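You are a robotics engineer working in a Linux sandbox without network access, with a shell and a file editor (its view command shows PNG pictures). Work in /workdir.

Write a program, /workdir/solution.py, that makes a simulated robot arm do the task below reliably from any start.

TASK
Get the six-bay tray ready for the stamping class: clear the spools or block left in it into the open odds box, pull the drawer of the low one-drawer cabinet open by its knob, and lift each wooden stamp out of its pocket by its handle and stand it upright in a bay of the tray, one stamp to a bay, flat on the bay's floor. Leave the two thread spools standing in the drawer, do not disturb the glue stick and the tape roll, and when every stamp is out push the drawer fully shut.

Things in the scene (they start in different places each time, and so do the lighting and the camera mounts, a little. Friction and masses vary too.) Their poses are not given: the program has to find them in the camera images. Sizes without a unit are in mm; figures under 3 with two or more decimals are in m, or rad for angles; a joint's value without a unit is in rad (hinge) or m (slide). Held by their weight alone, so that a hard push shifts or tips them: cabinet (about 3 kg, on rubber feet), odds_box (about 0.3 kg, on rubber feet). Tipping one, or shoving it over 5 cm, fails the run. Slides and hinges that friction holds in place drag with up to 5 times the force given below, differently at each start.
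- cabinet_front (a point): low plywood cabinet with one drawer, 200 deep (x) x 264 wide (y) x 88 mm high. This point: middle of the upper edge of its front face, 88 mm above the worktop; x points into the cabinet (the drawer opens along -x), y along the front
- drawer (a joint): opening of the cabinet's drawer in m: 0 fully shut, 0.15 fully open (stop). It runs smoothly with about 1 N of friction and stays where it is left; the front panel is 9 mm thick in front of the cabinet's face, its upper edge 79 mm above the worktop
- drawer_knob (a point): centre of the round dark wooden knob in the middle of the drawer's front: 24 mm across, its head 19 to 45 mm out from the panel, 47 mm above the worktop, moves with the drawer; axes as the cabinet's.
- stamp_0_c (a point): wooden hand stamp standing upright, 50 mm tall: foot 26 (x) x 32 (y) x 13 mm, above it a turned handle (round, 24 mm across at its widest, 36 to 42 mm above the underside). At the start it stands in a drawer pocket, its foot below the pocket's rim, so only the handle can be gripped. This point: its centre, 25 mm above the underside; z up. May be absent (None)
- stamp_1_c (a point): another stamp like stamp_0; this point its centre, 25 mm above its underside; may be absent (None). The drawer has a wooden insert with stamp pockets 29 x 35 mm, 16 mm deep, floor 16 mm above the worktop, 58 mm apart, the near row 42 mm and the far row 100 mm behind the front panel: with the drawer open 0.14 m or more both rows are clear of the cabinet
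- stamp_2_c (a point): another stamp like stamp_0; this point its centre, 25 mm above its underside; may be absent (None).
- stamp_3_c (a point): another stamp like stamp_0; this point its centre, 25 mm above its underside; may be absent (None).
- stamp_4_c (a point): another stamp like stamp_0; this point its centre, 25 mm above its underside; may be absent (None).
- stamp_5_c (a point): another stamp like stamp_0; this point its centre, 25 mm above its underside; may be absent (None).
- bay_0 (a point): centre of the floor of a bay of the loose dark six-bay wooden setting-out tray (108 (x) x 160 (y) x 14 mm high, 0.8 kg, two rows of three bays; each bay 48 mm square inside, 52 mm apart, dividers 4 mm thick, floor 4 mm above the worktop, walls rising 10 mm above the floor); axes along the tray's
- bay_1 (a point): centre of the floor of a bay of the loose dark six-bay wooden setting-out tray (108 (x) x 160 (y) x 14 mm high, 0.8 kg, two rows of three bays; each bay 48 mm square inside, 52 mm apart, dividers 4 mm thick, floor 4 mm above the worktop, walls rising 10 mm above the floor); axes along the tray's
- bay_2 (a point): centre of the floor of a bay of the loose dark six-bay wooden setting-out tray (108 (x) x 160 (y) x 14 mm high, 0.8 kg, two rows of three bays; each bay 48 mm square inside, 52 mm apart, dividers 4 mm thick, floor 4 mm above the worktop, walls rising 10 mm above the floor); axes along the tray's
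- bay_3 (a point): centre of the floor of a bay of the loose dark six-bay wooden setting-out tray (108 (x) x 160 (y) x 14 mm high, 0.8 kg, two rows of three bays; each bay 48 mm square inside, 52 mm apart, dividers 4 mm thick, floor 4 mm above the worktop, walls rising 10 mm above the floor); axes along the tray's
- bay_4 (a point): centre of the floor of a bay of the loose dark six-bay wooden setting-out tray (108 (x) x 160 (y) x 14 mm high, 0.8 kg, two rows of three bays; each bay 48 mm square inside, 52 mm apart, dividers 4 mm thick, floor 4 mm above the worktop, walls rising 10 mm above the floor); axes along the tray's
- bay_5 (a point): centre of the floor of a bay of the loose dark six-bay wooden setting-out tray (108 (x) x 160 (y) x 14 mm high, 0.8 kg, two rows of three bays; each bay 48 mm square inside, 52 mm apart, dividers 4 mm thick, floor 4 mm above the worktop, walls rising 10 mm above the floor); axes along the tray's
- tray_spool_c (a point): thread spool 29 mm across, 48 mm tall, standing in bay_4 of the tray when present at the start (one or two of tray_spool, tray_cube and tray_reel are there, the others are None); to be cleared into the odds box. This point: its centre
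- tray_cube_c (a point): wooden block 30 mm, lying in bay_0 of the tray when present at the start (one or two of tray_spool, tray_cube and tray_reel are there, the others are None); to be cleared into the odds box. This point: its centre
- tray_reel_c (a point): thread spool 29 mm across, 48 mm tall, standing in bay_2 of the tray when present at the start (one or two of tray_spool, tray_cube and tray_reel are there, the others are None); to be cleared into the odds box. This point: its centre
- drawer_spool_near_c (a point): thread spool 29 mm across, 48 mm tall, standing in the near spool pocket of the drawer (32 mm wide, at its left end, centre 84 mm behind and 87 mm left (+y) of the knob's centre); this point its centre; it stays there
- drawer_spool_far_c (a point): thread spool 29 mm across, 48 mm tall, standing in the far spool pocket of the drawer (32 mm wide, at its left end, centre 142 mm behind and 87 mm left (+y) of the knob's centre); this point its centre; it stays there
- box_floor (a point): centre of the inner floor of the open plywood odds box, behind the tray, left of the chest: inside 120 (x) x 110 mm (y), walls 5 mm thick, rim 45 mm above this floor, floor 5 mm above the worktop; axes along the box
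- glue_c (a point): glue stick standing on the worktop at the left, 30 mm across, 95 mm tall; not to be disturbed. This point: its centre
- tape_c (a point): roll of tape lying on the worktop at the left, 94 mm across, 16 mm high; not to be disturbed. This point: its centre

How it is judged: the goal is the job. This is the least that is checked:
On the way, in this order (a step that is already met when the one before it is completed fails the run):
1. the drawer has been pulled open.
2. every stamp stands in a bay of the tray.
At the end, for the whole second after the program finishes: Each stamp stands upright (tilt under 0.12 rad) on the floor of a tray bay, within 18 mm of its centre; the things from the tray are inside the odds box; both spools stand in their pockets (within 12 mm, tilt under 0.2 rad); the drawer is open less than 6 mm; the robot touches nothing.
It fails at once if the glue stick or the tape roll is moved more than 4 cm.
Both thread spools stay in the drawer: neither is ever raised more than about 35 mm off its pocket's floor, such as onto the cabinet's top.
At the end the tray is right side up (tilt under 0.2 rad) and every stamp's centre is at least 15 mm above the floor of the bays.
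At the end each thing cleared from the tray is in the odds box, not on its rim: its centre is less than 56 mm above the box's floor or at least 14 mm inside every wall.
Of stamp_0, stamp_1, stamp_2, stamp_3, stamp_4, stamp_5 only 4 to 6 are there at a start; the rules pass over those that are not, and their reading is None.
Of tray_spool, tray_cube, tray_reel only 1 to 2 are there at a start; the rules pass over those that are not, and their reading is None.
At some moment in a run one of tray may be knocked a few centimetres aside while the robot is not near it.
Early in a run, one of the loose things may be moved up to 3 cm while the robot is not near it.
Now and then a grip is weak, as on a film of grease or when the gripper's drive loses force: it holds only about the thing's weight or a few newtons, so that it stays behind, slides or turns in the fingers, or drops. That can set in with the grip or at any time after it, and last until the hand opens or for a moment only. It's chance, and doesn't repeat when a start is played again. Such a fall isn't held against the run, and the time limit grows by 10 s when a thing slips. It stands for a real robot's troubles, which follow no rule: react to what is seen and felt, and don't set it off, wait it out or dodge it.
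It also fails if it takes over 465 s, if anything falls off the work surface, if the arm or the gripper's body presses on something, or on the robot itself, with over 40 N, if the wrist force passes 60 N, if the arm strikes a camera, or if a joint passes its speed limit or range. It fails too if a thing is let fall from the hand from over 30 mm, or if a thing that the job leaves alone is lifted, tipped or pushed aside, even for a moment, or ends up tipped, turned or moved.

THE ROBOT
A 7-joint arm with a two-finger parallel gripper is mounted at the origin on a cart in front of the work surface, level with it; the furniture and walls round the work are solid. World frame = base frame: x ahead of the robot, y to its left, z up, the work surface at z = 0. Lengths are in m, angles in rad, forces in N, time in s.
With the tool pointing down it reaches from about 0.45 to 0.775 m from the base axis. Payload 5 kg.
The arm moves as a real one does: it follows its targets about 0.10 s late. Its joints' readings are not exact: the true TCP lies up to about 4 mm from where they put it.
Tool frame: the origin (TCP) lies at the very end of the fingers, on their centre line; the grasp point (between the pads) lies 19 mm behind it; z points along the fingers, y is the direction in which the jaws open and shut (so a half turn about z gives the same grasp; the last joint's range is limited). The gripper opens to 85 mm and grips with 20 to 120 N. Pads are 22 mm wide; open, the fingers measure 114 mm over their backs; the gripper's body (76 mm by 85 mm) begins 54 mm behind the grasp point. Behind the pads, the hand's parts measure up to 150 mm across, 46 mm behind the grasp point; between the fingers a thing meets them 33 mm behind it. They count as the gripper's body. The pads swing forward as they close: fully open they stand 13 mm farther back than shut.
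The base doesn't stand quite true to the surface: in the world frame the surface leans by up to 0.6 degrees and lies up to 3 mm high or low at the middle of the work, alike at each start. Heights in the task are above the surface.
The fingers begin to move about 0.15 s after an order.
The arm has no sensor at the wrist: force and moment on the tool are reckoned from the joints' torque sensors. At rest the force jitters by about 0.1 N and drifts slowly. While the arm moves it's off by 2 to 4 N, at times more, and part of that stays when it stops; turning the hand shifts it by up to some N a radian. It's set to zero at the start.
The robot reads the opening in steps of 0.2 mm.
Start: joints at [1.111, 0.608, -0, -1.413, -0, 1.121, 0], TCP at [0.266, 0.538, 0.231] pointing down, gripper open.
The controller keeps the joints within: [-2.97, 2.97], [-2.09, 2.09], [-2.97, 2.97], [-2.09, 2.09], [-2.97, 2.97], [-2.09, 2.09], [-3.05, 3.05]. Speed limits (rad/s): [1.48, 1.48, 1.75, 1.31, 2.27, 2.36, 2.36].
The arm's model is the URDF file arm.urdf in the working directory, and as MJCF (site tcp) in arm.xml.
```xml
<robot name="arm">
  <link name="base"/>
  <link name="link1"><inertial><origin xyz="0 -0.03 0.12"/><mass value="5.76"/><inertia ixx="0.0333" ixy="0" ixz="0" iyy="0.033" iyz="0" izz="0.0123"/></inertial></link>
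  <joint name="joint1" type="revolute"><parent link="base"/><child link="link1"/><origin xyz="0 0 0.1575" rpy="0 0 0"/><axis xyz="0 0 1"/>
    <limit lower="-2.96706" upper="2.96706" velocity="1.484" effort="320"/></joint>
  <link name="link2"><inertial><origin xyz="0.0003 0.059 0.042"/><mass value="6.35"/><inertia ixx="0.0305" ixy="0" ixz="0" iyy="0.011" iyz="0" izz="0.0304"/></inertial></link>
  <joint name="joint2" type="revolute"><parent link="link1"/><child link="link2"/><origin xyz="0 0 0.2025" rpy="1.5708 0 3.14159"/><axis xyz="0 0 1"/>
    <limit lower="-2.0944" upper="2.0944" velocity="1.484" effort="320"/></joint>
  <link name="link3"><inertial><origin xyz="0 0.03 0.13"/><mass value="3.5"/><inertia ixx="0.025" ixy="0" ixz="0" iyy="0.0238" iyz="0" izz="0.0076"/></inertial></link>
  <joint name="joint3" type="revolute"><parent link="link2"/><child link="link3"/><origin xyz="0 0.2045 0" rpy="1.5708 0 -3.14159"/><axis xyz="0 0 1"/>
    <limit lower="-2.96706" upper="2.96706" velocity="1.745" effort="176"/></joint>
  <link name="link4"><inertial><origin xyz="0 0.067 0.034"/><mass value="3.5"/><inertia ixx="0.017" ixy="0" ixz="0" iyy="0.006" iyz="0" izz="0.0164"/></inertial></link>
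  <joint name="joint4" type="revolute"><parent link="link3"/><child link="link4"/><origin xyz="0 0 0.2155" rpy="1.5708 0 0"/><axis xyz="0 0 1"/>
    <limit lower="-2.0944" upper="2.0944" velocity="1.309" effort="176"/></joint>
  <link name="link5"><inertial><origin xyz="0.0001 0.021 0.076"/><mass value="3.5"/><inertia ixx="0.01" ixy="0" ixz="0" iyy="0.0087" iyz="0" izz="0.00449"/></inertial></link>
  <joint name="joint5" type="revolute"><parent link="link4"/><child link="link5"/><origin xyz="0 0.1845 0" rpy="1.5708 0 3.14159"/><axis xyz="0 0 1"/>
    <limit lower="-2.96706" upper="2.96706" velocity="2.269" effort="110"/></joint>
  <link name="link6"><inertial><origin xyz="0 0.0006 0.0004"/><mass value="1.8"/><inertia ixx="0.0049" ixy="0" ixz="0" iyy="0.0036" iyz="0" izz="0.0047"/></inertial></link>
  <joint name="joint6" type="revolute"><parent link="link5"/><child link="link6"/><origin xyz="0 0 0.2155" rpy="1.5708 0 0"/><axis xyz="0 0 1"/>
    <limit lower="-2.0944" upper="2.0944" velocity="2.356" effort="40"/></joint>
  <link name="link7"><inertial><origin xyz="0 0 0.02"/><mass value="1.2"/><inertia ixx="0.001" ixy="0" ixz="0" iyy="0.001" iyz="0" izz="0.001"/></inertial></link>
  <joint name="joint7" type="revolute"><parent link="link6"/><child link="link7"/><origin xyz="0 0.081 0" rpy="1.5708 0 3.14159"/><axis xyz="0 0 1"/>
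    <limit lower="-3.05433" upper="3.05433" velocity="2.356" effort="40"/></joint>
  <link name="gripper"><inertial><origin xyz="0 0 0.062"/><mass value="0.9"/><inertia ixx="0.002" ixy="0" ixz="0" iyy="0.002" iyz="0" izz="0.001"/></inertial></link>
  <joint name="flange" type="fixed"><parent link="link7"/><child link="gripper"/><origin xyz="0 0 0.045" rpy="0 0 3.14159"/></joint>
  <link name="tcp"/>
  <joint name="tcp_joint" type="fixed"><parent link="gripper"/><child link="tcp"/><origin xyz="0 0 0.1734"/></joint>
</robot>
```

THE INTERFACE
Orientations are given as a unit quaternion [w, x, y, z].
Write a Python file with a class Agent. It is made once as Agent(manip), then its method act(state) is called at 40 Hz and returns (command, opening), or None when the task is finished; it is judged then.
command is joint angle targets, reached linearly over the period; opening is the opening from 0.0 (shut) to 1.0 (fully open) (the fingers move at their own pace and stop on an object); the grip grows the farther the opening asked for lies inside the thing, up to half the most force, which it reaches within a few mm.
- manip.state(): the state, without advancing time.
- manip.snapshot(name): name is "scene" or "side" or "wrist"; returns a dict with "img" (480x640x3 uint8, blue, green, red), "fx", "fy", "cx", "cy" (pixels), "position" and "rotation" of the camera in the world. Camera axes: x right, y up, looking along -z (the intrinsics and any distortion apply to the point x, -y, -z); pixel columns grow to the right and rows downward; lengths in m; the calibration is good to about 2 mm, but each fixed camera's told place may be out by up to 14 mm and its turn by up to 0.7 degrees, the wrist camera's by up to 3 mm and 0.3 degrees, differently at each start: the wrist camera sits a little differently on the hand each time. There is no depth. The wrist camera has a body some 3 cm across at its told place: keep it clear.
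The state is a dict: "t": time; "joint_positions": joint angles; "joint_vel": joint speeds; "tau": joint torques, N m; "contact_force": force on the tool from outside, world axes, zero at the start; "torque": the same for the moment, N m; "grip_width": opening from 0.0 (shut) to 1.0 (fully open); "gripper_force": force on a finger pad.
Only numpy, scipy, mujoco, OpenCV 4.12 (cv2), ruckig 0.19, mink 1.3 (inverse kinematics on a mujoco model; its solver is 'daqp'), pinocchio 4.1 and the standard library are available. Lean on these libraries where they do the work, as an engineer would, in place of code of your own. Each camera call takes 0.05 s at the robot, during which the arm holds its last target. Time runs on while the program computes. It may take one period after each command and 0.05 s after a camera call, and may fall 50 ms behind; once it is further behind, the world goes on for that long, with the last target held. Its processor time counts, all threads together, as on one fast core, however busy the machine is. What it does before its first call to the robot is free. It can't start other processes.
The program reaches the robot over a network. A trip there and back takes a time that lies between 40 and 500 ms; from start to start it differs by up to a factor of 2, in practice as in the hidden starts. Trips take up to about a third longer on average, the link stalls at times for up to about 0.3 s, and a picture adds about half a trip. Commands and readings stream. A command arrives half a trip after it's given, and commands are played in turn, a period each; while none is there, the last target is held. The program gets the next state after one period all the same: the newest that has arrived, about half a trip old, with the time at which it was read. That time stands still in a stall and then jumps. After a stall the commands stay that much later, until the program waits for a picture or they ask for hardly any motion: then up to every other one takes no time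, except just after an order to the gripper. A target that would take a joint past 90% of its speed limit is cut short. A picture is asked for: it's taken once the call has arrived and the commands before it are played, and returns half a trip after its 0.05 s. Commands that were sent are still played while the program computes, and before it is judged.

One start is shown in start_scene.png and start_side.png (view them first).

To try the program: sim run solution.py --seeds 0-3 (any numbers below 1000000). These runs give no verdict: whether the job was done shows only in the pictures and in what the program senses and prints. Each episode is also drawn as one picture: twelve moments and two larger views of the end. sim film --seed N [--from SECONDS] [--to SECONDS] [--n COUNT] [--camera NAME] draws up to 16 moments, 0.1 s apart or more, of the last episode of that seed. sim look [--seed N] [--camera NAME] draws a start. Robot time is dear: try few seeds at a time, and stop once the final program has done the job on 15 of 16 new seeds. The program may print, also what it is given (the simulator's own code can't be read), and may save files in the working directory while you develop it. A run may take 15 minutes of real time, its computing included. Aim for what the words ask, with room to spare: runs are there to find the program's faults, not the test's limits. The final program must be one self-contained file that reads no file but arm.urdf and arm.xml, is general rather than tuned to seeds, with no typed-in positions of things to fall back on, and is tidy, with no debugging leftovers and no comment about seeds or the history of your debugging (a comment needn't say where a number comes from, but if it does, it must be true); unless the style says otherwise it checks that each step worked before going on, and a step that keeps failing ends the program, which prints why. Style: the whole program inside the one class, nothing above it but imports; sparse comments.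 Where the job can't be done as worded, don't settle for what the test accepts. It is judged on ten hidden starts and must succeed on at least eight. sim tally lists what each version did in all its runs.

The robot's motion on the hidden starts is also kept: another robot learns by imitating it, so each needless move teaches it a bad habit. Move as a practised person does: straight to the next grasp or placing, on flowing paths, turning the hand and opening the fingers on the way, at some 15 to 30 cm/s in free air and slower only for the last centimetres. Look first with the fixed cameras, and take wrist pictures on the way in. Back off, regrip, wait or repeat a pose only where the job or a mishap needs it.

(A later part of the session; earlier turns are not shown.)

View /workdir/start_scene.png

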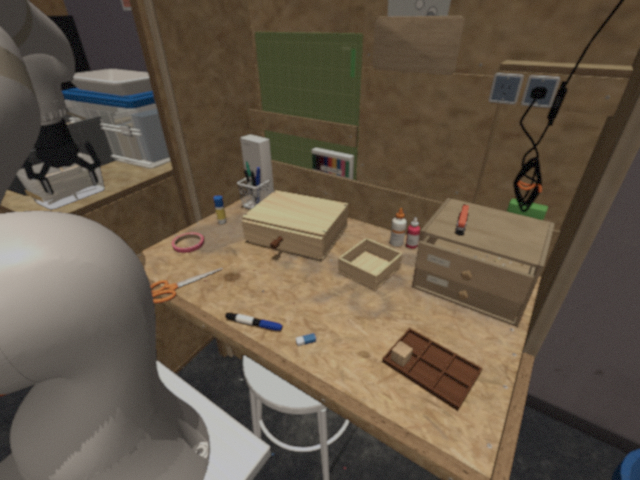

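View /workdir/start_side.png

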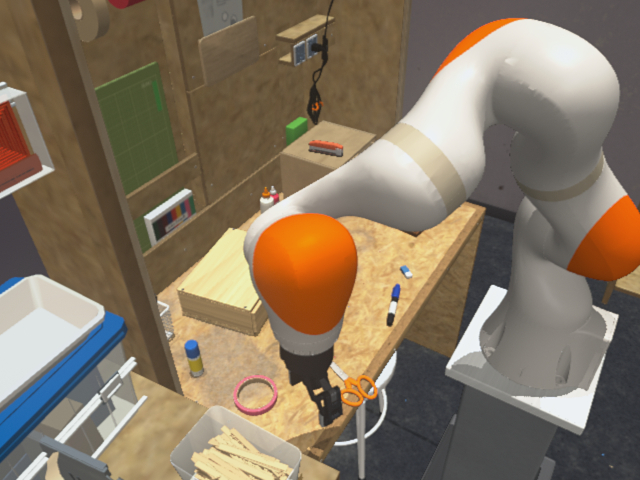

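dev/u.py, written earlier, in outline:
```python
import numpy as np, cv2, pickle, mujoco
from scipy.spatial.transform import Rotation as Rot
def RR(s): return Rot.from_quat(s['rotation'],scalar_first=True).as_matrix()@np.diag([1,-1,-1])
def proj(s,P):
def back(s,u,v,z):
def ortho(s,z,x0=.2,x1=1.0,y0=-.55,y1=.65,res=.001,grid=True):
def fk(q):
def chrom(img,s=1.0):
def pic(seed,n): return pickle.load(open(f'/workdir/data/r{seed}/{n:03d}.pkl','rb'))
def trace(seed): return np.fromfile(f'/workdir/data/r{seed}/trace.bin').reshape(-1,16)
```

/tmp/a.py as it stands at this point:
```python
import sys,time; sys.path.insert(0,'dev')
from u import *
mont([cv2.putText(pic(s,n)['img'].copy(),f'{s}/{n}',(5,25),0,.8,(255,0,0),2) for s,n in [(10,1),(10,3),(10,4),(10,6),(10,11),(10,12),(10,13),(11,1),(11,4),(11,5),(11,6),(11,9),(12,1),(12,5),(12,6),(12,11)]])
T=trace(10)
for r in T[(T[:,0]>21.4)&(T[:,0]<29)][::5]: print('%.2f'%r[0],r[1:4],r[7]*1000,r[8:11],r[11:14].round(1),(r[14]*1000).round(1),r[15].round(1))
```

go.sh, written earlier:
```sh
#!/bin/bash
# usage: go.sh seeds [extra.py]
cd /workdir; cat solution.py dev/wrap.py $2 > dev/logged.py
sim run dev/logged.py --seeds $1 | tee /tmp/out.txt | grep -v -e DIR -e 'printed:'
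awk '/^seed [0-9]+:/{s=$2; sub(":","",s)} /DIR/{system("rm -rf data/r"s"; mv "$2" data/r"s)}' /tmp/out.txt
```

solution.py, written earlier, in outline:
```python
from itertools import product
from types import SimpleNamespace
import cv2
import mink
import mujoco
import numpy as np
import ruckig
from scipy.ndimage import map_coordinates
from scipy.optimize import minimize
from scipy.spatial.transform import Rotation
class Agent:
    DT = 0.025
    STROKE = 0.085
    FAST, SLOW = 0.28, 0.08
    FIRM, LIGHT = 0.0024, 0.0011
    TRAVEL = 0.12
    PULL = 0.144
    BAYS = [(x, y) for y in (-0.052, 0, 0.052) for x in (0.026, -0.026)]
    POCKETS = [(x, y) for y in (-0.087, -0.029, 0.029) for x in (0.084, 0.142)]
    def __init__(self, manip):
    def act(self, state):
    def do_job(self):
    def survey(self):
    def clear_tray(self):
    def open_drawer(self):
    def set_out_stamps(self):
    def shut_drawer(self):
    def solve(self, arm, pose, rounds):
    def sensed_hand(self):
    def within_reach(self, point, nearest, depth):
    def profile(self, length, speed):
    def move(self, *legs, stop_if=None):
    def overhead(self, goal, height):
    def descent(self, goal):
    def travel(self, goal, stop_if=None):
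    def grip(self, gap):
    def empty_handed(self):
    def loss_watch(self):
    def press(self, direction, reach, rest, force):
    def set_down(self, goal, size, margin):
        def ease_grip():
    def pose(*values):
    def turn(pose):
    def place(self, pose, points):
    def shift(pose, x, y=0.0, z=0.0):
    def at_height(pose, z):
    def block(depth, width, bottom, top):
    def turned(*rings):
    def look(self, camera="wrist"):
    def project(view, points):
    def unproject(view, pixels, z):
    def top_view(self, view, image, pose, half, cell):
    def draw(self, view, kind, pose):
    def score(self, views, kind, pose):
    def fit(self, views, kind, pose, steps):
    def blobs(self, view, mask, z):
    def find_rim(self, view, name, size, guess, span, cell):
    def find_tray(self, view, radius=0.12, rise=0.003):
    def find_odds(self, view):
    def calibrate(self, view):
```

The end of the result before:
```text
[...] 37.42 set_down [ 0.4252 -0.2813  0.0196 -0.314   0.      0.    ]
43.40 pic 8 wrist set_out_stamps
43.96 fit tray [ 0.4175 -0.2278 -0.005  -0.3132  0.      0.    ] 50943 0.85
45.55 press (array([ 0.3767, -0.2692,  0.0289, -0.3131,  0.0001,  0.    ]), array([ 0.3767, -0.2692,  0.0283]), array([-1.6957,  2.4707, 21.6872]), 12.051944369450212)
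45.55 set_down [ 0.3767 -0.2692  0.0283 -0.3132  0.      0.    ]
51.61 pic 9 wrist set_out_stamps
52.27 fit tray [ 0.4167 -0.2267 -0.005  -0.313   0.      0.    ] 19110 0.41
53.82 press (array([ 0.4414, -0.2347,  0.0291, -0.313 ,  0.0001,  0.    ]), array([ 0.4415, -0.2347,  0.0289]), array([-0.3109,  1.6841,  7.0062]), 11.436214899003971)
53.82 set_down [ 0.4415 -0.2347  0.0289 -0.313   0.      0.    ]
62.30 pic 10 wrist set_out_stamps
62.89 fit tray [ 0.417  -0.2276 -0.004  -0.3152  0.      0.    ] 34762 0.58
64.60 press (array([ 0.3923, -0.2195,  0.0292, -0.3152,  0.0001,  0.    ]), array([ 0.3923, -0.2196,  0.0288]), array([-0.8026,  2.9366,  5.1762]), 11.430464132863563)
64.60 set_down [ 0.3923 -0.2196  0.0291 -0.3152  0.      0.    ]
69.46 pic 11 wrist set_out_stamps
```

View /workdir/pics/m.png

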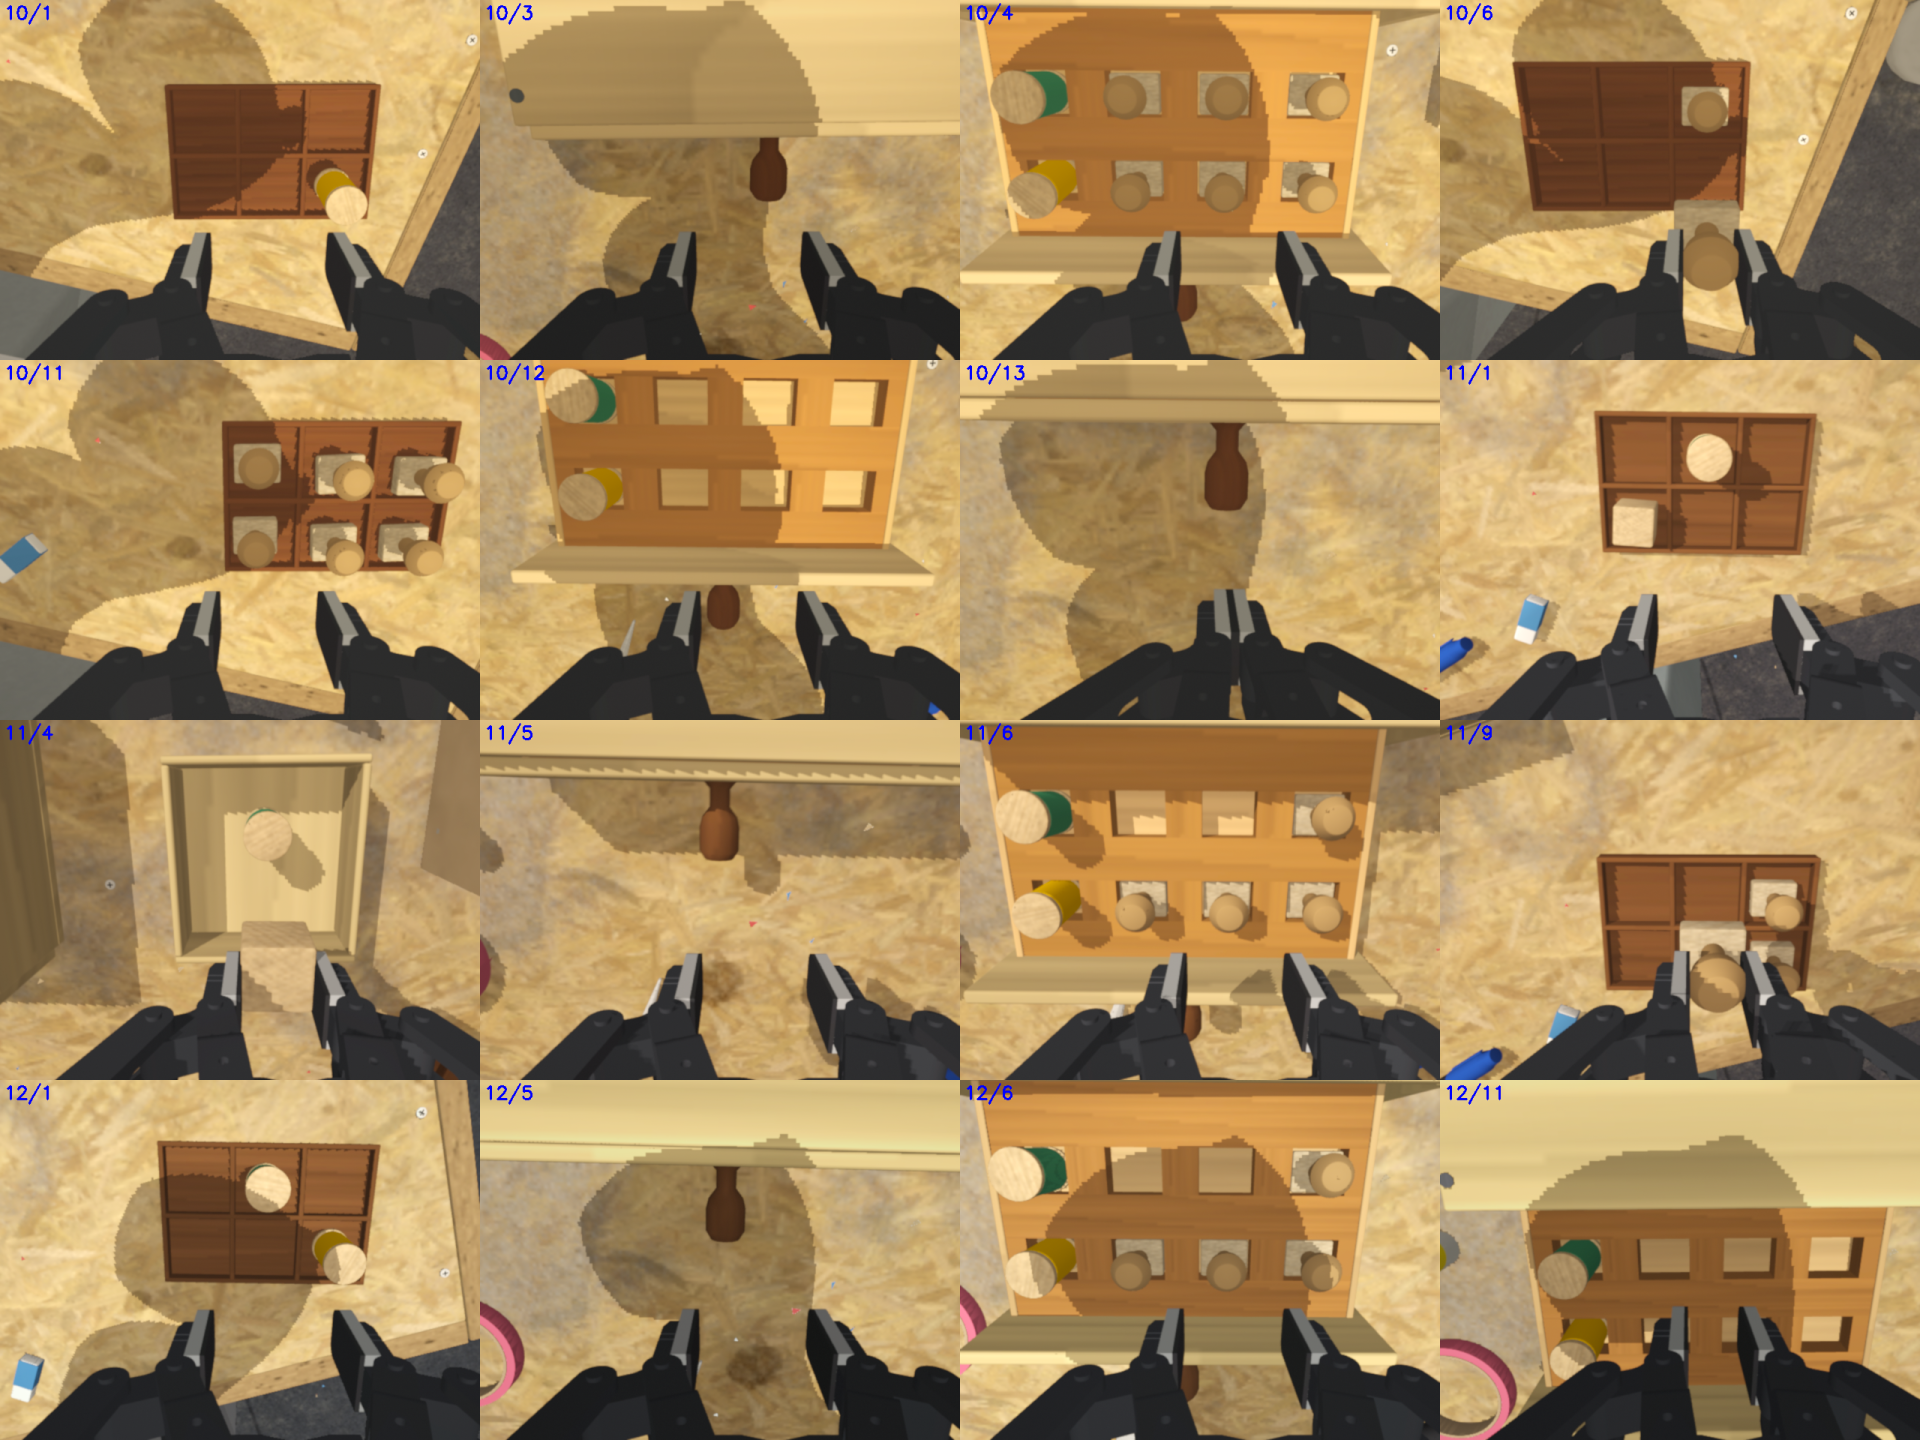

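```bash
cd /workdir; cat >> dev/u.py <<'E'
import sys; sys.path.insert(0,'/workdir')
class FM:
    def snapshot(s,n): return s.d
    def state(s): return s.d['st']
def agent():
    import solution; return solution.Agent(FM())
def load(A,d,attrs=True):
    A.manip.d=d
    if 'attrs' in d:
        for k,v in d['attrs'].items():
            if attrs or k in('hand','gap'): setattr(A,k,v)
    else: A.state=d['st']; A.hand=A.sensed_hand()
    return A.look(d.get('name','wrist'))
E
cat > /tmp/a.py <<'E'
import sys,time; sys.path.insert(0,'dev')
from u import *
E3=pickle.load(open('data/e3.pkl','rb'))[0]
ims=[]
for d in (E3['d0'],pic(10,4),pic(11,6),pic(12,6)):
    A=agent(); A.knob=A.pose(.4493,.196,.047,-.06); v=load(A,d)
    A.shapes['stamp']=[('sole',A.block(.024,.03,-.039,-.0373)),('foot',A.block(.026,.032,-.0373,-.026)),('handle',A.turned((.0055,-.026),(.0055,-.018))),('handle',A.turned((.0055,-.018),(.0095,-.01),(.012,-.003),(.012,.003),(.0075,.011)))]
    im=d['img'].copy(); print(A.worktop)
    for x,y in A.POCKETS:
        w,l=A.draw(v,'stamp',A.shift(A.knob,x,y,.005))
        print([ (np.median(v.warm[w][l==k]).round(3).item().__round__(3),np.median(v.yellow[w][l==k]).item().__round__(3),int(np.median(v.image[w][l==k][:,2]))) for k in (2,4)])
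        im[w][cv2.morphologyEx(l,cv2.MORPH_GRADIENT,np.ones((2,2),np.uint8))>0]=(255,0,0)
    p=A.shift(A.knob,.113,0,-.015); print('insert',[np.percentile(A.top_view(v,c,p,(3,90),.001),[10,50,90]) for c in (v.warm,v.yellow)])
    ims+= [im]+[cv2.applyColorMap(np.clip(c/.7*255,0,255).astype(np.uint8),cv2.COLORMAP_TURBO) for c in (v.warm,v.yellow)]
mont(ims,3,.9)
def cross(a,th):
    i=np.nonzero((a[:-1]>th)!=(a[1:]>th))[0]; return i+(th-a[i])/(a[i+1]-a[i])
for d in (pic(10,12),pic(12,11),pic(11,11)):
    A=agent(); v=load(A,d)
    for z in (.032,.016):
        t=A.top_view(v,v.yellow,A.at_height(A.shift(A.knob,.142),z),(10,700),.0002).mean(0); print(z,((cross(t,.54)-700)*.2).round(1))
for s in (10,11,12):
    T=trace(s); i=np.nonzero((abs(T[:,14]-.0225)<.002)&(T[:,15]>5))[0][0]; print(s,T[i+20,14:16]); print((T[i:i+75:6,11:14]-T[i-5,11:14]).T.round(0))
E
python /tmp/a.py; grep -e calib -e press -e knob data/r12/log.txt
```

View /workdir/pics/m.png

```text
{'wrist': np.float32(0.1748578)}
[(0.185, 0.28, 138), (0.319, 0.452, 125)]
[(0.182, 0.272, 183), (0.319, 0.454, 127)]
[(0.185, 0.277, 141), (0.319, 0.452, 127)]
[(0.194, 0.272, 204), (0.327, 0.451, 193)]
[(0.182, 0.272, 189), (0.328, 0.452, 182)]
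[(0.18, 0.272, 145), (0.327, 0.453, 187)]
insert [array([0.5212, 0.5367, 0.5443]), array([0.6182, 0.6474, 0.6625])]
{'scene': np.float32(0.14616078), 'wrist': np.float32(0.13367376)}
[(0.228, 0.342, 176), (0.373, 0.54, 204)]
[(0.226, 0.339, 171), (0.372, 0.539, 202)]
[(0.23, 0.343, 165), (0.374, 0.546, 152)]
[(0.246, 0.36, 166), (0.374, 0.544, 153)]
[(0.228, 0.341, 165), (0.374, 0.546, 151)]
[(0.228, 0.34, 168), (0.374, 0.545, 153)]
insert [array([0.5841, 0.5961, 0.6041]), array([0.7288, 0.7451, 0.7646])]
{'scene': np.float32(0.13826352), 'wrist': np.float32(0.14861447)}
[(0.22, 0.269, 206), (0.37, 0.476, 201)]
[(0.222, 0.283, 173), (0.37, 0.477, 198)]
[(0.218, 0.265, 209), (0.369, 0.473, 201)]
[(0.378, 0.46, 193), (0.373, 0.45, 204)]
[(0.219, 0.276, 209), (0.369, 0.476, 196)]
[(0.376, 0.458, 202), (0.375, 0.457, 198)]
insert [array([0.5551, 0.5612, 0.5692]), array([0.7388, 0.7485, 0.7662])]
{'scene': np.float32(0.108424395), 'wrist': np.float32(0.118832365)}
[(0.182, 0.264, 166), (0.331, 0.466, 155)]
[(0.18, 0.258, 172), (0.326, 0.448, 193)]
[(0.187, 0.269, 160), (0.331, 0.467, 146)]
[(0.311, 0.421, 180), (0.312, 0.417, 179)]
[(0.184, 0.267, 160), (0.331, 0.467, 145)]
[(0.312, 0.421, 177), (0.312, 0.418, 179)]
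insert [array([0.5349, 0.5418, 0.5486]), array([0.6588, 0.6722, 0.6856])]
0.032 [-114.7  -94.4  -68.3  -41.1  -12.    71.6]
0.016 [-122.2 -100.5  -72.8  -43.7  -13.9   76.3]
0.032 [-113.3  -94.5  -66.4  -40.2   -8.5   14.3   47.9   73.9  114.6  119.3]
0.016 [-122.3 -102.1  -72.2  -43.9  -10.3   14.3   50.    78.   114.7  126.5]
0.032 [-113.6  -92.4  -67.4  -38.4   -9.7   15.5   47.6   72.7  107.1  117.6]
0.016 [-101.8  -75.1  -44.1  -13.3   13.6   47.8   74.8  106.5  122.8]
10 [ 0.0225 35.7135]
[[ -3.  -2.   6.   5.   6.   7.   7.   8.   6.   7.   4.   2.   2.]
 [-12.  -7.  -6.  -9. -10. -11. -11. -12. -10. -11. -10.  -1.  -1.]
 [ 13.  10.   7.   7.   6.   6.   8.  10.   8.   8.   7.  -1.  -2.]]
11 [ 0.0222 35.7923]
[[ -2.  -2.   4.   5.   3.   4.   4.   4.   4.   3.   1.   1.   1.]
 [-13.  -3.  -2.  -2.  -4.  -7.  -8.  -9.  -7.  -7.  -7.   1.   1.]
 [  9.   9.   5.   6.   6.   7.   9.  11.  10.   9.   9.   1.  -0.]]
12 [ 0.0225 35.7165]
[[ -3.  -3.  -1.   6.   5.   4.   4.   4.   4.   4.   3.   3.   2.]
 [ -4.  -5.  -5.  -5.  -7. -10. -12. -11. -10.  -9.  -8.  -9.  -1.]
 [ 12.  10.   9.   5.   6.   6.   9.   8.  10.   9.   6.   6.  -2.]]
13.47 press (array([ 0.6825, -0.0756,  0.0218, -0.02  ,  0.    ,  0.    ]), array([ 0.6825, -0.0756,  0.0209]), array([-1.9558,  1.4445,  5.0232]), 29.02850478887558)
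24.48 press (array([ 0.6295, -0.0738,  0.0218, -0.04  ,  0.    ,  0.    ]), array([ 0.6295, -0.0738,  0.0208]), array([ 0.282 , -1.3242,  5.7101]), 29.441860020160675)
27.42 calibrate [ 0.0002  0.0021 -0.    ]
27.42 fit knob [0.5699 0.2462 0.047  0.     0.     0.    ] 3350 0.92
27.42 fit knob [ 0.5699  0.2463  0.047  -0.026   0.      0.    ] 3359 0.92
39.36 press (array([ 0.4666, -0.358 ,  0.0347, -0.3273, -0.0003,  0.    ]), array([ 0.4665, -0.3579,  0.0276]), array([-3.5735, -6.6221, 37.8443]), 26.2691502913367)
50.09 press (None, array([ 0.418 , -0.3433,  0.0307]), array([ 0.4569,  1.7495, -0.1281]), 11.139840850664768)
60.92 press (None, array([ 0.4826, -0.3098,  0.0307]), array([0.8837, 0.0124, 0.065 ]), 11.151925884769298)
74.22 press (None, array([ 0.4342, -0.2941,  0.0307]), array([-0.4599, -0.8777,  1.074 ]), 11.15634254005272)
```

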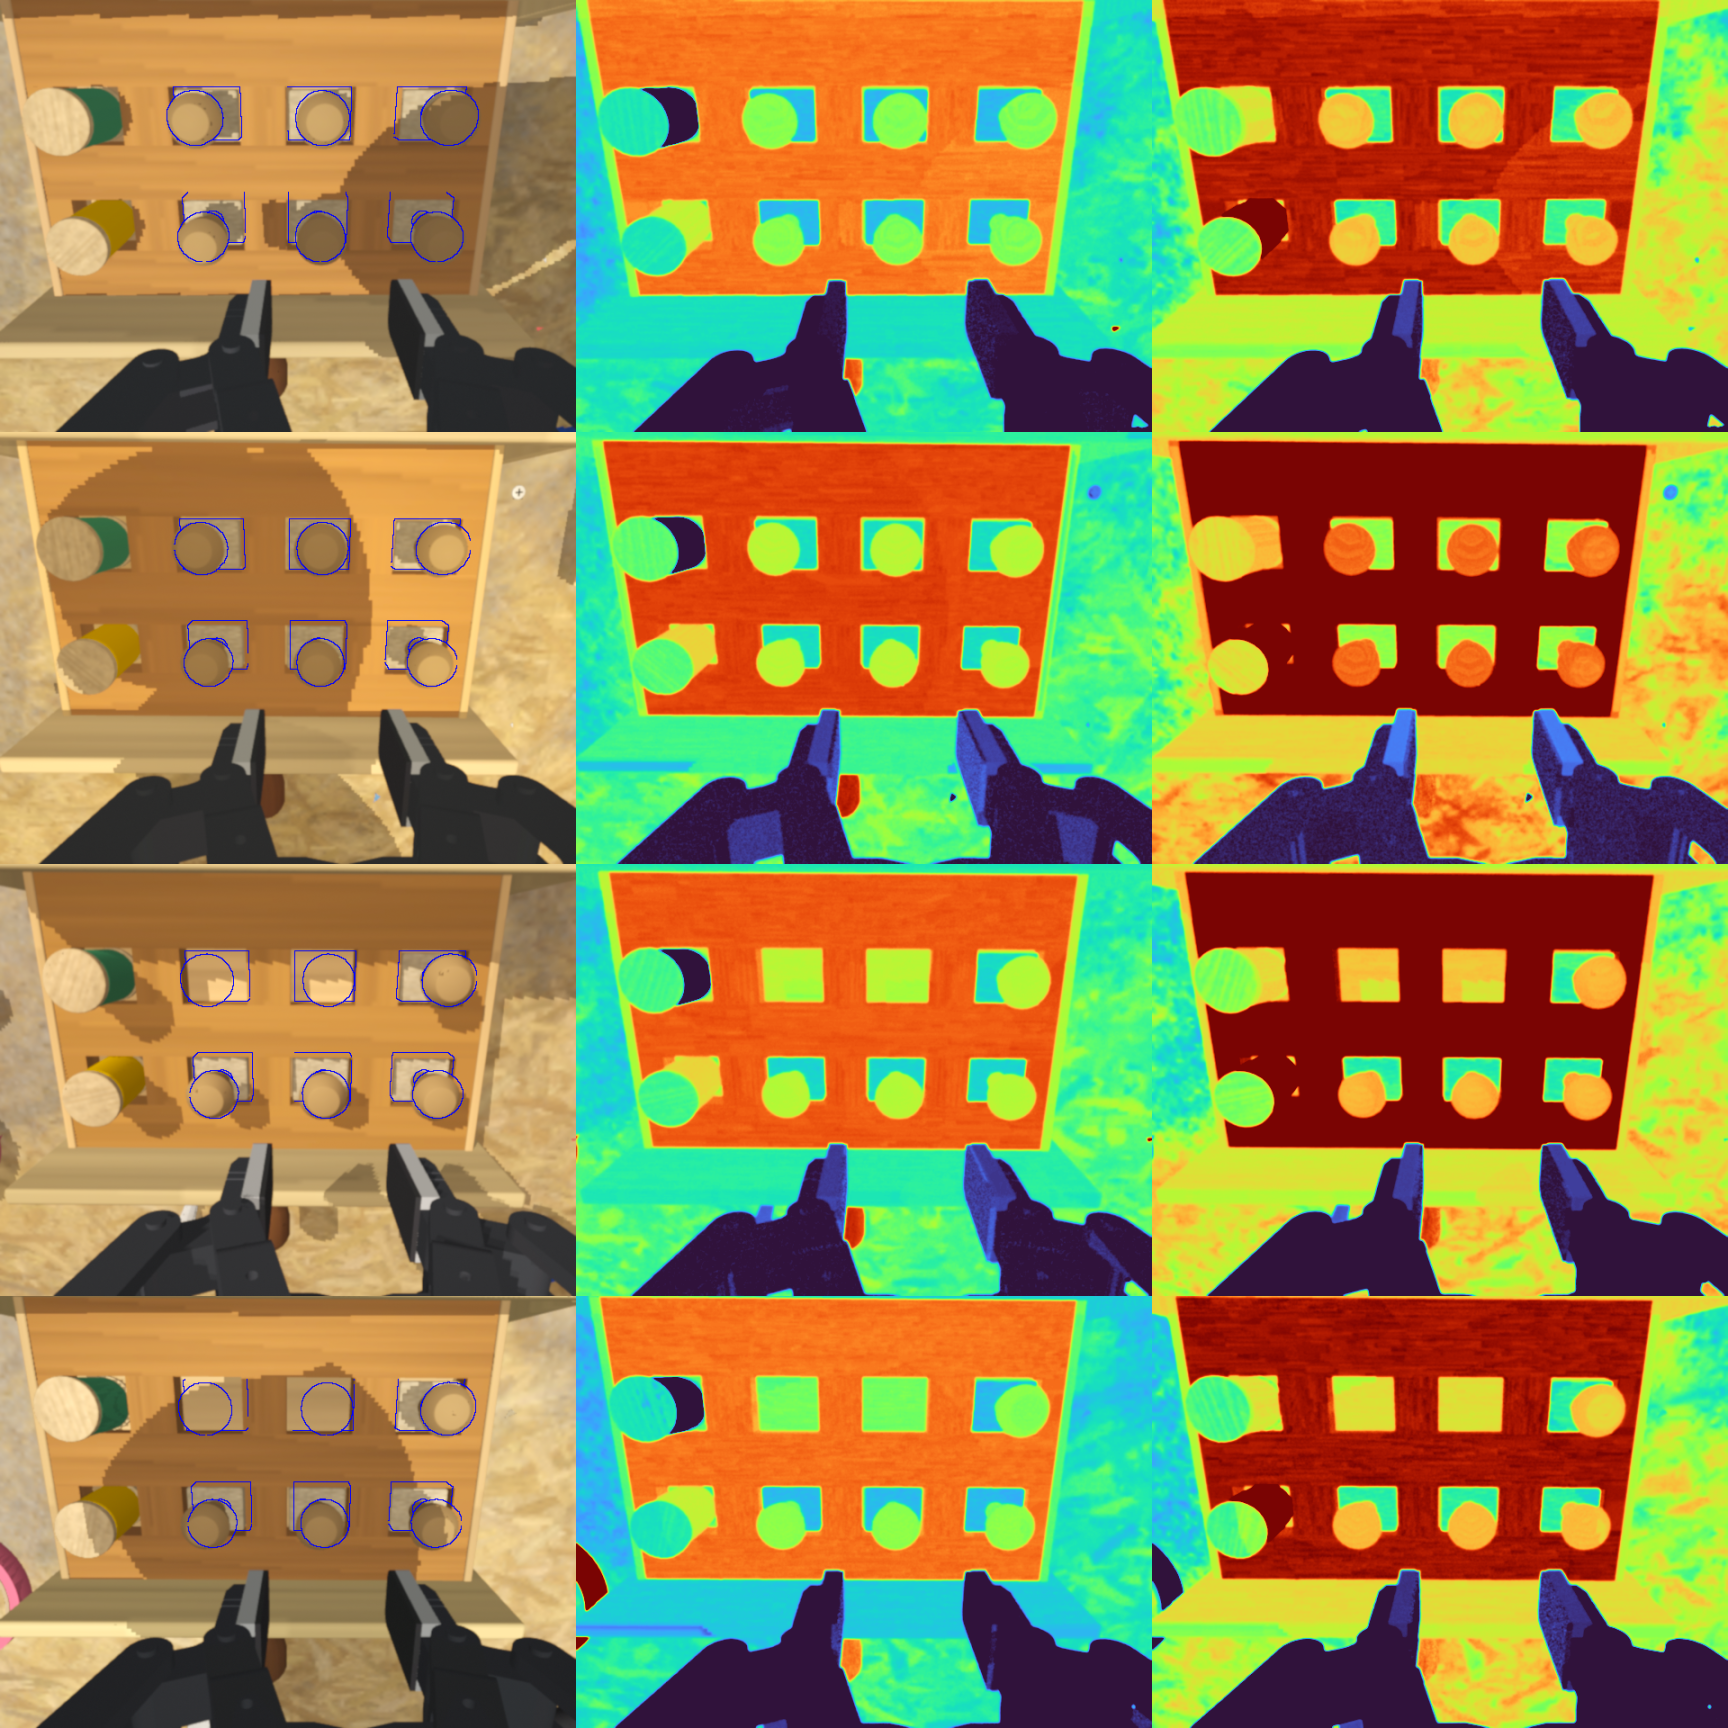

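```bash
cd /workdir; cat > /tmp/a.py <<'E'
import sys,time; sys.path.insert(0,'dev')
from u import *
mont([pic(12,n)['img'] for n in (7,8,9)],3,1)
T=trace(12)
for r in T[(T[:,0]>33.4)&(T[:,0]<40.5)][::5]: print('%.2f'%r[0],r[3].round(4),r[7]*1000,r[8:11],r[11:14].round(1),(r[14]*1000).round(1),r[15].round(1))
E
python /tmp/a.py; grep tray data/r12/log.txt
cat > dev/t_touch.py <<'E'
def _job(s):
    s.arm.update(s.state["joint_positions"]); s.hand=s.sensed_hand(); s.gap=.02
    for x,y in ((.48,.18),(.47,-.05),(.56,-.3)):
        yield from s.travel(s.pose(x,y,.1))
        yield from s.move((s.pose(x,y,.005),.2,0))
        for i in range(40): yield
        print(x,y,(yield from s.press(np.array([0,0,-1]),.015,s.state['contact_force'],3)))
Agent.do_job=_job
E
dev/go.sh 0-1 dev/t_touch.py
```

View /workdir/pics/m.png

```text
33.42 0.0781 42.0 [0.5088 0.2031 0.1159] [-1.1  4.4  2.5] 41.9 0.0
33.53 0.0628 42.0 [0.5084 0.1856 0.1114] [-0.4  2.1 -0.6] 41.9 0.0
33.66 0.0553 42.0 [0.508  0.1684 0.1048] [-1.1  1.2  1.2] 41.9 0.0
33.77 0.0457 42.0 [0.5079 0.1619 0.093 ] [ 0.1  1.1 -0.3] 41.9 0.0
33.93 0.0411 42.0 [0.5078 0.161  0.0749] [-1.2  1.3  1.3] 41.9 0.0
33.96 0.041 21.6 [0.5077 0.1609 0.0717] [-1.1  1.7  1.6] 41.9 0.0
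34.07 0.041 21.6 [0.5076 0.1609 0.0615] [-0.8  1.6  1.3] 41.9 0.0
34.23 0.041 21.6 [0.5077 0.1609 0.0498] [-1.6  1.8  2.2] 41.9 0.0
34.41 0.0422 21.6 [0.5075 0.1609 0.0416] [-1.5  0.8  0.3] 41.9 0.0
34.53 0.0532 21.6 [0.5076 0.1609 0.041 ] [-1.3  0.6  0.8] 37.4 0.0
34.66 0.0768 21.6 [0.5077 0.1609 0.041 ] [-1.9  0.5  4.6] 22.2 24.4
34.77 0.1022 21.6 [0.5077 0.1609 0.0411] [-1.8  0.5  3.9] 22.0 25.1
34.89 0.1171 21.6 [0.5076 0.1609 0.0425] [-1.5  0.4 -1.9] 22.0 25.0
35.06 0.12 21.6 [0.5075 0.1608 0.059 ] [-1.   1.6 -3.8] 22.0 25.0
35.16 0.12 21.6 [0.5076 0.1609 0.078 ] [-1.   1.1 -2.2] 22.0 25.0
35.26 0.12 21.6 [0.5078 0.1609 0.0978] [-0.9  0.8 -0.7] 22.0 25.0
35.42 0.12 21.6 [0.5075 0.1576 0.1155] [-0.8  3.5 -2.5] 22.2 21.3
35.56 0.12 21.6 [0.5063 0.143  0.1195] [-0.4  6.5  0.8] 22.0 22.9
35.64 0.12 21.6 [0.505  0.1259 0.1199] [-0.6  4.5  0.5] 22.0 22.9
35.73 0.12 21.6 [0.5034 0.1047 0.12  ] [-1.1  3.5 -0.5] 22.0 22.9
35.91 0.12 21.6 [0.4995 0.0543 0.12  ] [-0.7  4.1 -2. ] 22.0 22.9
36.05 0.12 21.6 [0.4963 0.0151 0.12  ] [-0.9  3.9 -0.2] 22.0 22.9
36.17 0.12 21.6 [ 0.4939 -0.0172  0.12  ] [-2.1  3.7  0.2] 22.0 22.9
36.31 0.12 21.6 [ 0.4907 -0.0564  0.12  ] [-0.5  2.7  0.1] 22.0 22.9
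36.33 0.12 21.6 [ 0.4901 -0.0633  0.12  ] [-0.6  4.5 -1.8] 22.0 22.9
36.55 0.12 21.6 [ 0.4854 -0.1233  0.12  ] [-0.2  3.9 -1.3] 22.0 22.9
36.67 0.12 21.6 [ 0.4828 -0.1546  0.12  ] [-0.  -3.  -1.5] 22.0 22.9
36.81 0.12 21.6 [ 0.4815 -0.1701  0.12  ] [-0.9  7.7 -0.3] 22.0 22.9
36.90 0.12 21.6 [ 0.48   -0.1909  0.12  ] [-1.2  4.  -1.3] 22.0 22.9
37.01 0.12 21.6 [ 0.4777 -0.2202  0.12  ] [-0.9  3.5 -0.5] 22.0 22.9
37.88 0.1199 21.6 [ 0.4661 -0.3622  0.12  ] [-0.3  2.7 -0.5] 22.0 22.9
38.09 0.1148 21.6 [ 0.4661 -0.3622  0.12  ] [-0.3  2.8 -0.5] 22.0 22.9
38.23 0.1044 21.6 [ 0.4661 -0.3622  0.12  ] [-0.3  2.8 -0.5] 22.0 22.9
38.31 0.089 21.6 [ 0.4661 -0.3622  0.12  ] [-0.3  2.8 -0.4] 22.0 22.9
38.39 0.0671 21.6 [ 0.4662 -0.3621  0.1197] [-0.4  2.4  0.3] 22.0 22.9
38.52 0.0502 21.6 [ 0.4663 -0.361   0.1156] [0.2 1.5 0.8] 22.0 22.9
38.68 0.0419 21.6 [ 0.4664 -0.3591  0.1086] [-0.7  1.7  1.7] 22.0 22.9
38.84 0.0323 22.9 [ 0.4666 -0.3581  0.0936] [-0.2  1.1  3.5] 22.0 22.9
38.97 0.0277 22.9 [ 0.4666 -0.358   0.0736] [-0.5  2.2  0.7] 22.0 22.9
39.09 0.0276 22.9 [ 0.4664 -0.3578  0.0549] [-0.   2.1 -0.5] 22.0 22.9
39.22 0.0276 22.9 [ 0.4664 -0.3578  0.0447] [-0.5  1.8  1.1] 22.0 22.9
39.31 0.0276 22.9 [ 0.4665 -0.3579  0.0383] [-0.6  1.4  1.7] 22.0 22.9
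39.48 0.0276 42.0 [ 0.4669 -0.3586  0.0296] [-1.8 -0.6 24.1] 22.9 12.0
39.57 0.0278 42.0 [ 0.4669 -0.3586  0.0286] [-2.3  0.2 25.5] 22.9 12.2
39.67 0.0338 42.0 [ 0.467  -0.3586  0.0284] [-2.3  0.  24.3] 22.9 12.1
39.85 0.0529 42.0 [ 0.467  -0.3586  0.0284] [-2.1  0.1 23.5] 22.9 12.1
39.94 0.0789 42.0 [ 0.467  -0.3586  0.0284] [-2.3  0.  23.6] 22.9 12.1
40.09 0.0985 42.0 [ 0.4665 -0.3579  0.0277] [-0.9  2.1  1.2] 40.0 0.0
40.22 0.1048 42.0 [ 0.4664 -0.3578  0.0312] [-1.2  2.7 -1.7] 41.9 0.0
40.27 0.105 42.0 [ 0.4663 -0.3578  0.0363] [-1.6  1.7 -3.5] 41.9 0.0
40.39 0.105 42.0 [ 0.4664 -0.3578  0.0546] [-1.   2.2 -2.9] 41.9 0.0
0.37 fit tray [ 0.4391 -0.328   0.     -0.3141  0.      0.    ] 1884 0.43
4.27 pic 1 wrist clear_tray
4.94 fit tray [ 0.4403 -0.3303 -0.0026 -0.3269  0.      0.    ] 37933 0.72
9.07 pic 2 wrist clear_tray
15.96 pic 3 wrist clear_tray
16.57 fit tray [ 0.4584 -0.3046 -0.003  -0.3291  0.      0.    ] 47328 0.87
20.27 pic 4 wrist clear_tray
37.85 fit tray [ 0.4586 -0.3003 -0.0044 -0.3273  0.      0.    ] 35365 0.71
46.68 fit tray [ 0.4594 -0.3024 -0.0025 -0.3283  0.      0.    ] 51772 0.84
57.55 fit tray [ 0.458  -0.3014 -0.0022 -0.3301  0.      0.    ] 19203 0.40
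70.94 fit tray [ 0.4587 -0.3026 -0.0023 -0.3302  0.      0.    ] 35698 0.58
seed 0: ran (22.18 s)
  peaks (forces smoothed over 0.04 s; joint_speed as a share of its limit): {'wrist_N': 44.69, 'joint_speed': 0.52}
    0.48 0.18 [ 0.48    0.18   -0.0009  0.      0.      0.    ]
    0.47 -0.05 [ 0.47   -0.05   -0.0008 -0.     -0.      0.    ]
    0.56 -0.3 [ 0.56   -0.3    -0.0007 -0.     -0.      0.    ]
seed 1: ran (23.58 s)
  peaks (forces smoothed over 0.04 s; joint_speed as a share of its limit): {'wrist_N': 48.37, 'joint_speed': 0.52}
    0.48 0.18 [ 0.48    0.18   -0.0009 -0.      0.      0.    ]
    0.47 -0.05 [ 0.47   -0.05   -0.0008 -0.     -0.      0.    ]
    0.56 -0.3 [ 0.56   -0.3    -0.0007 -0.     -0.      0.    ]
seed 0 drawn, picture: /workdir/pics/film_25_0.png
seed 1 drawn, picture: /workdir/pics/film_25_1.png
2 run
```

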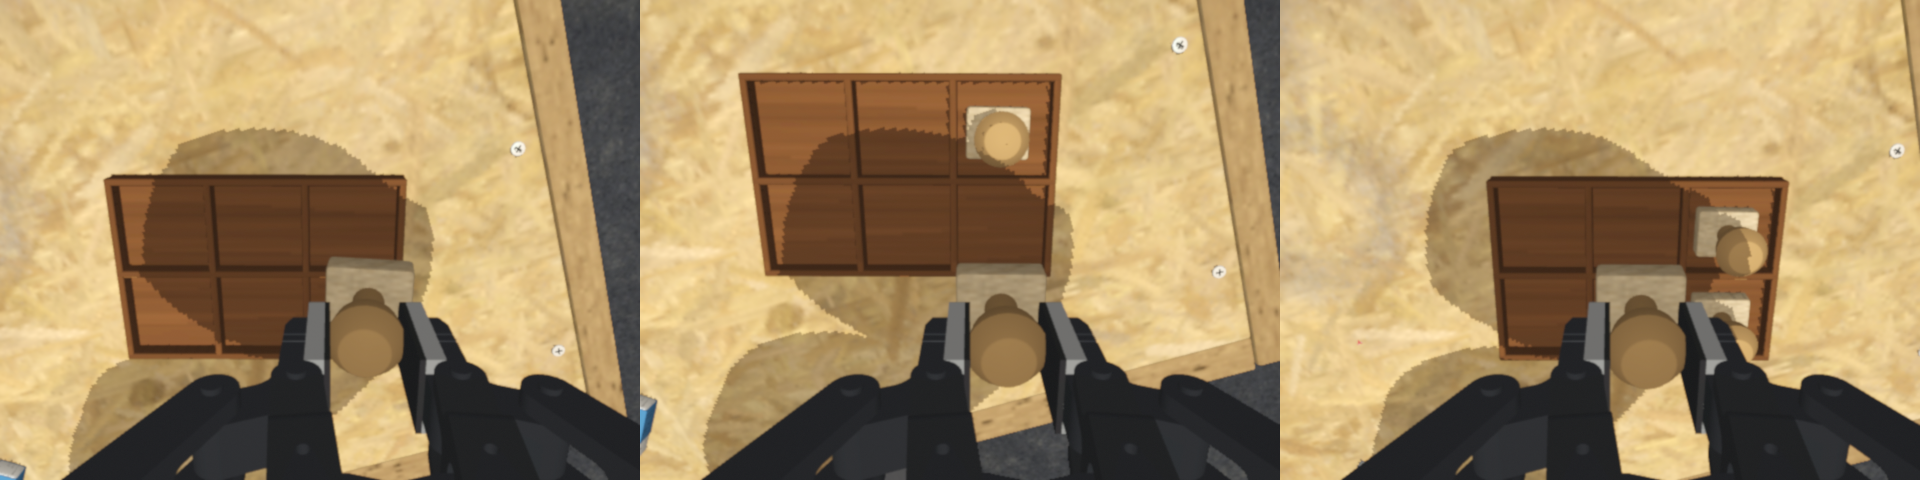

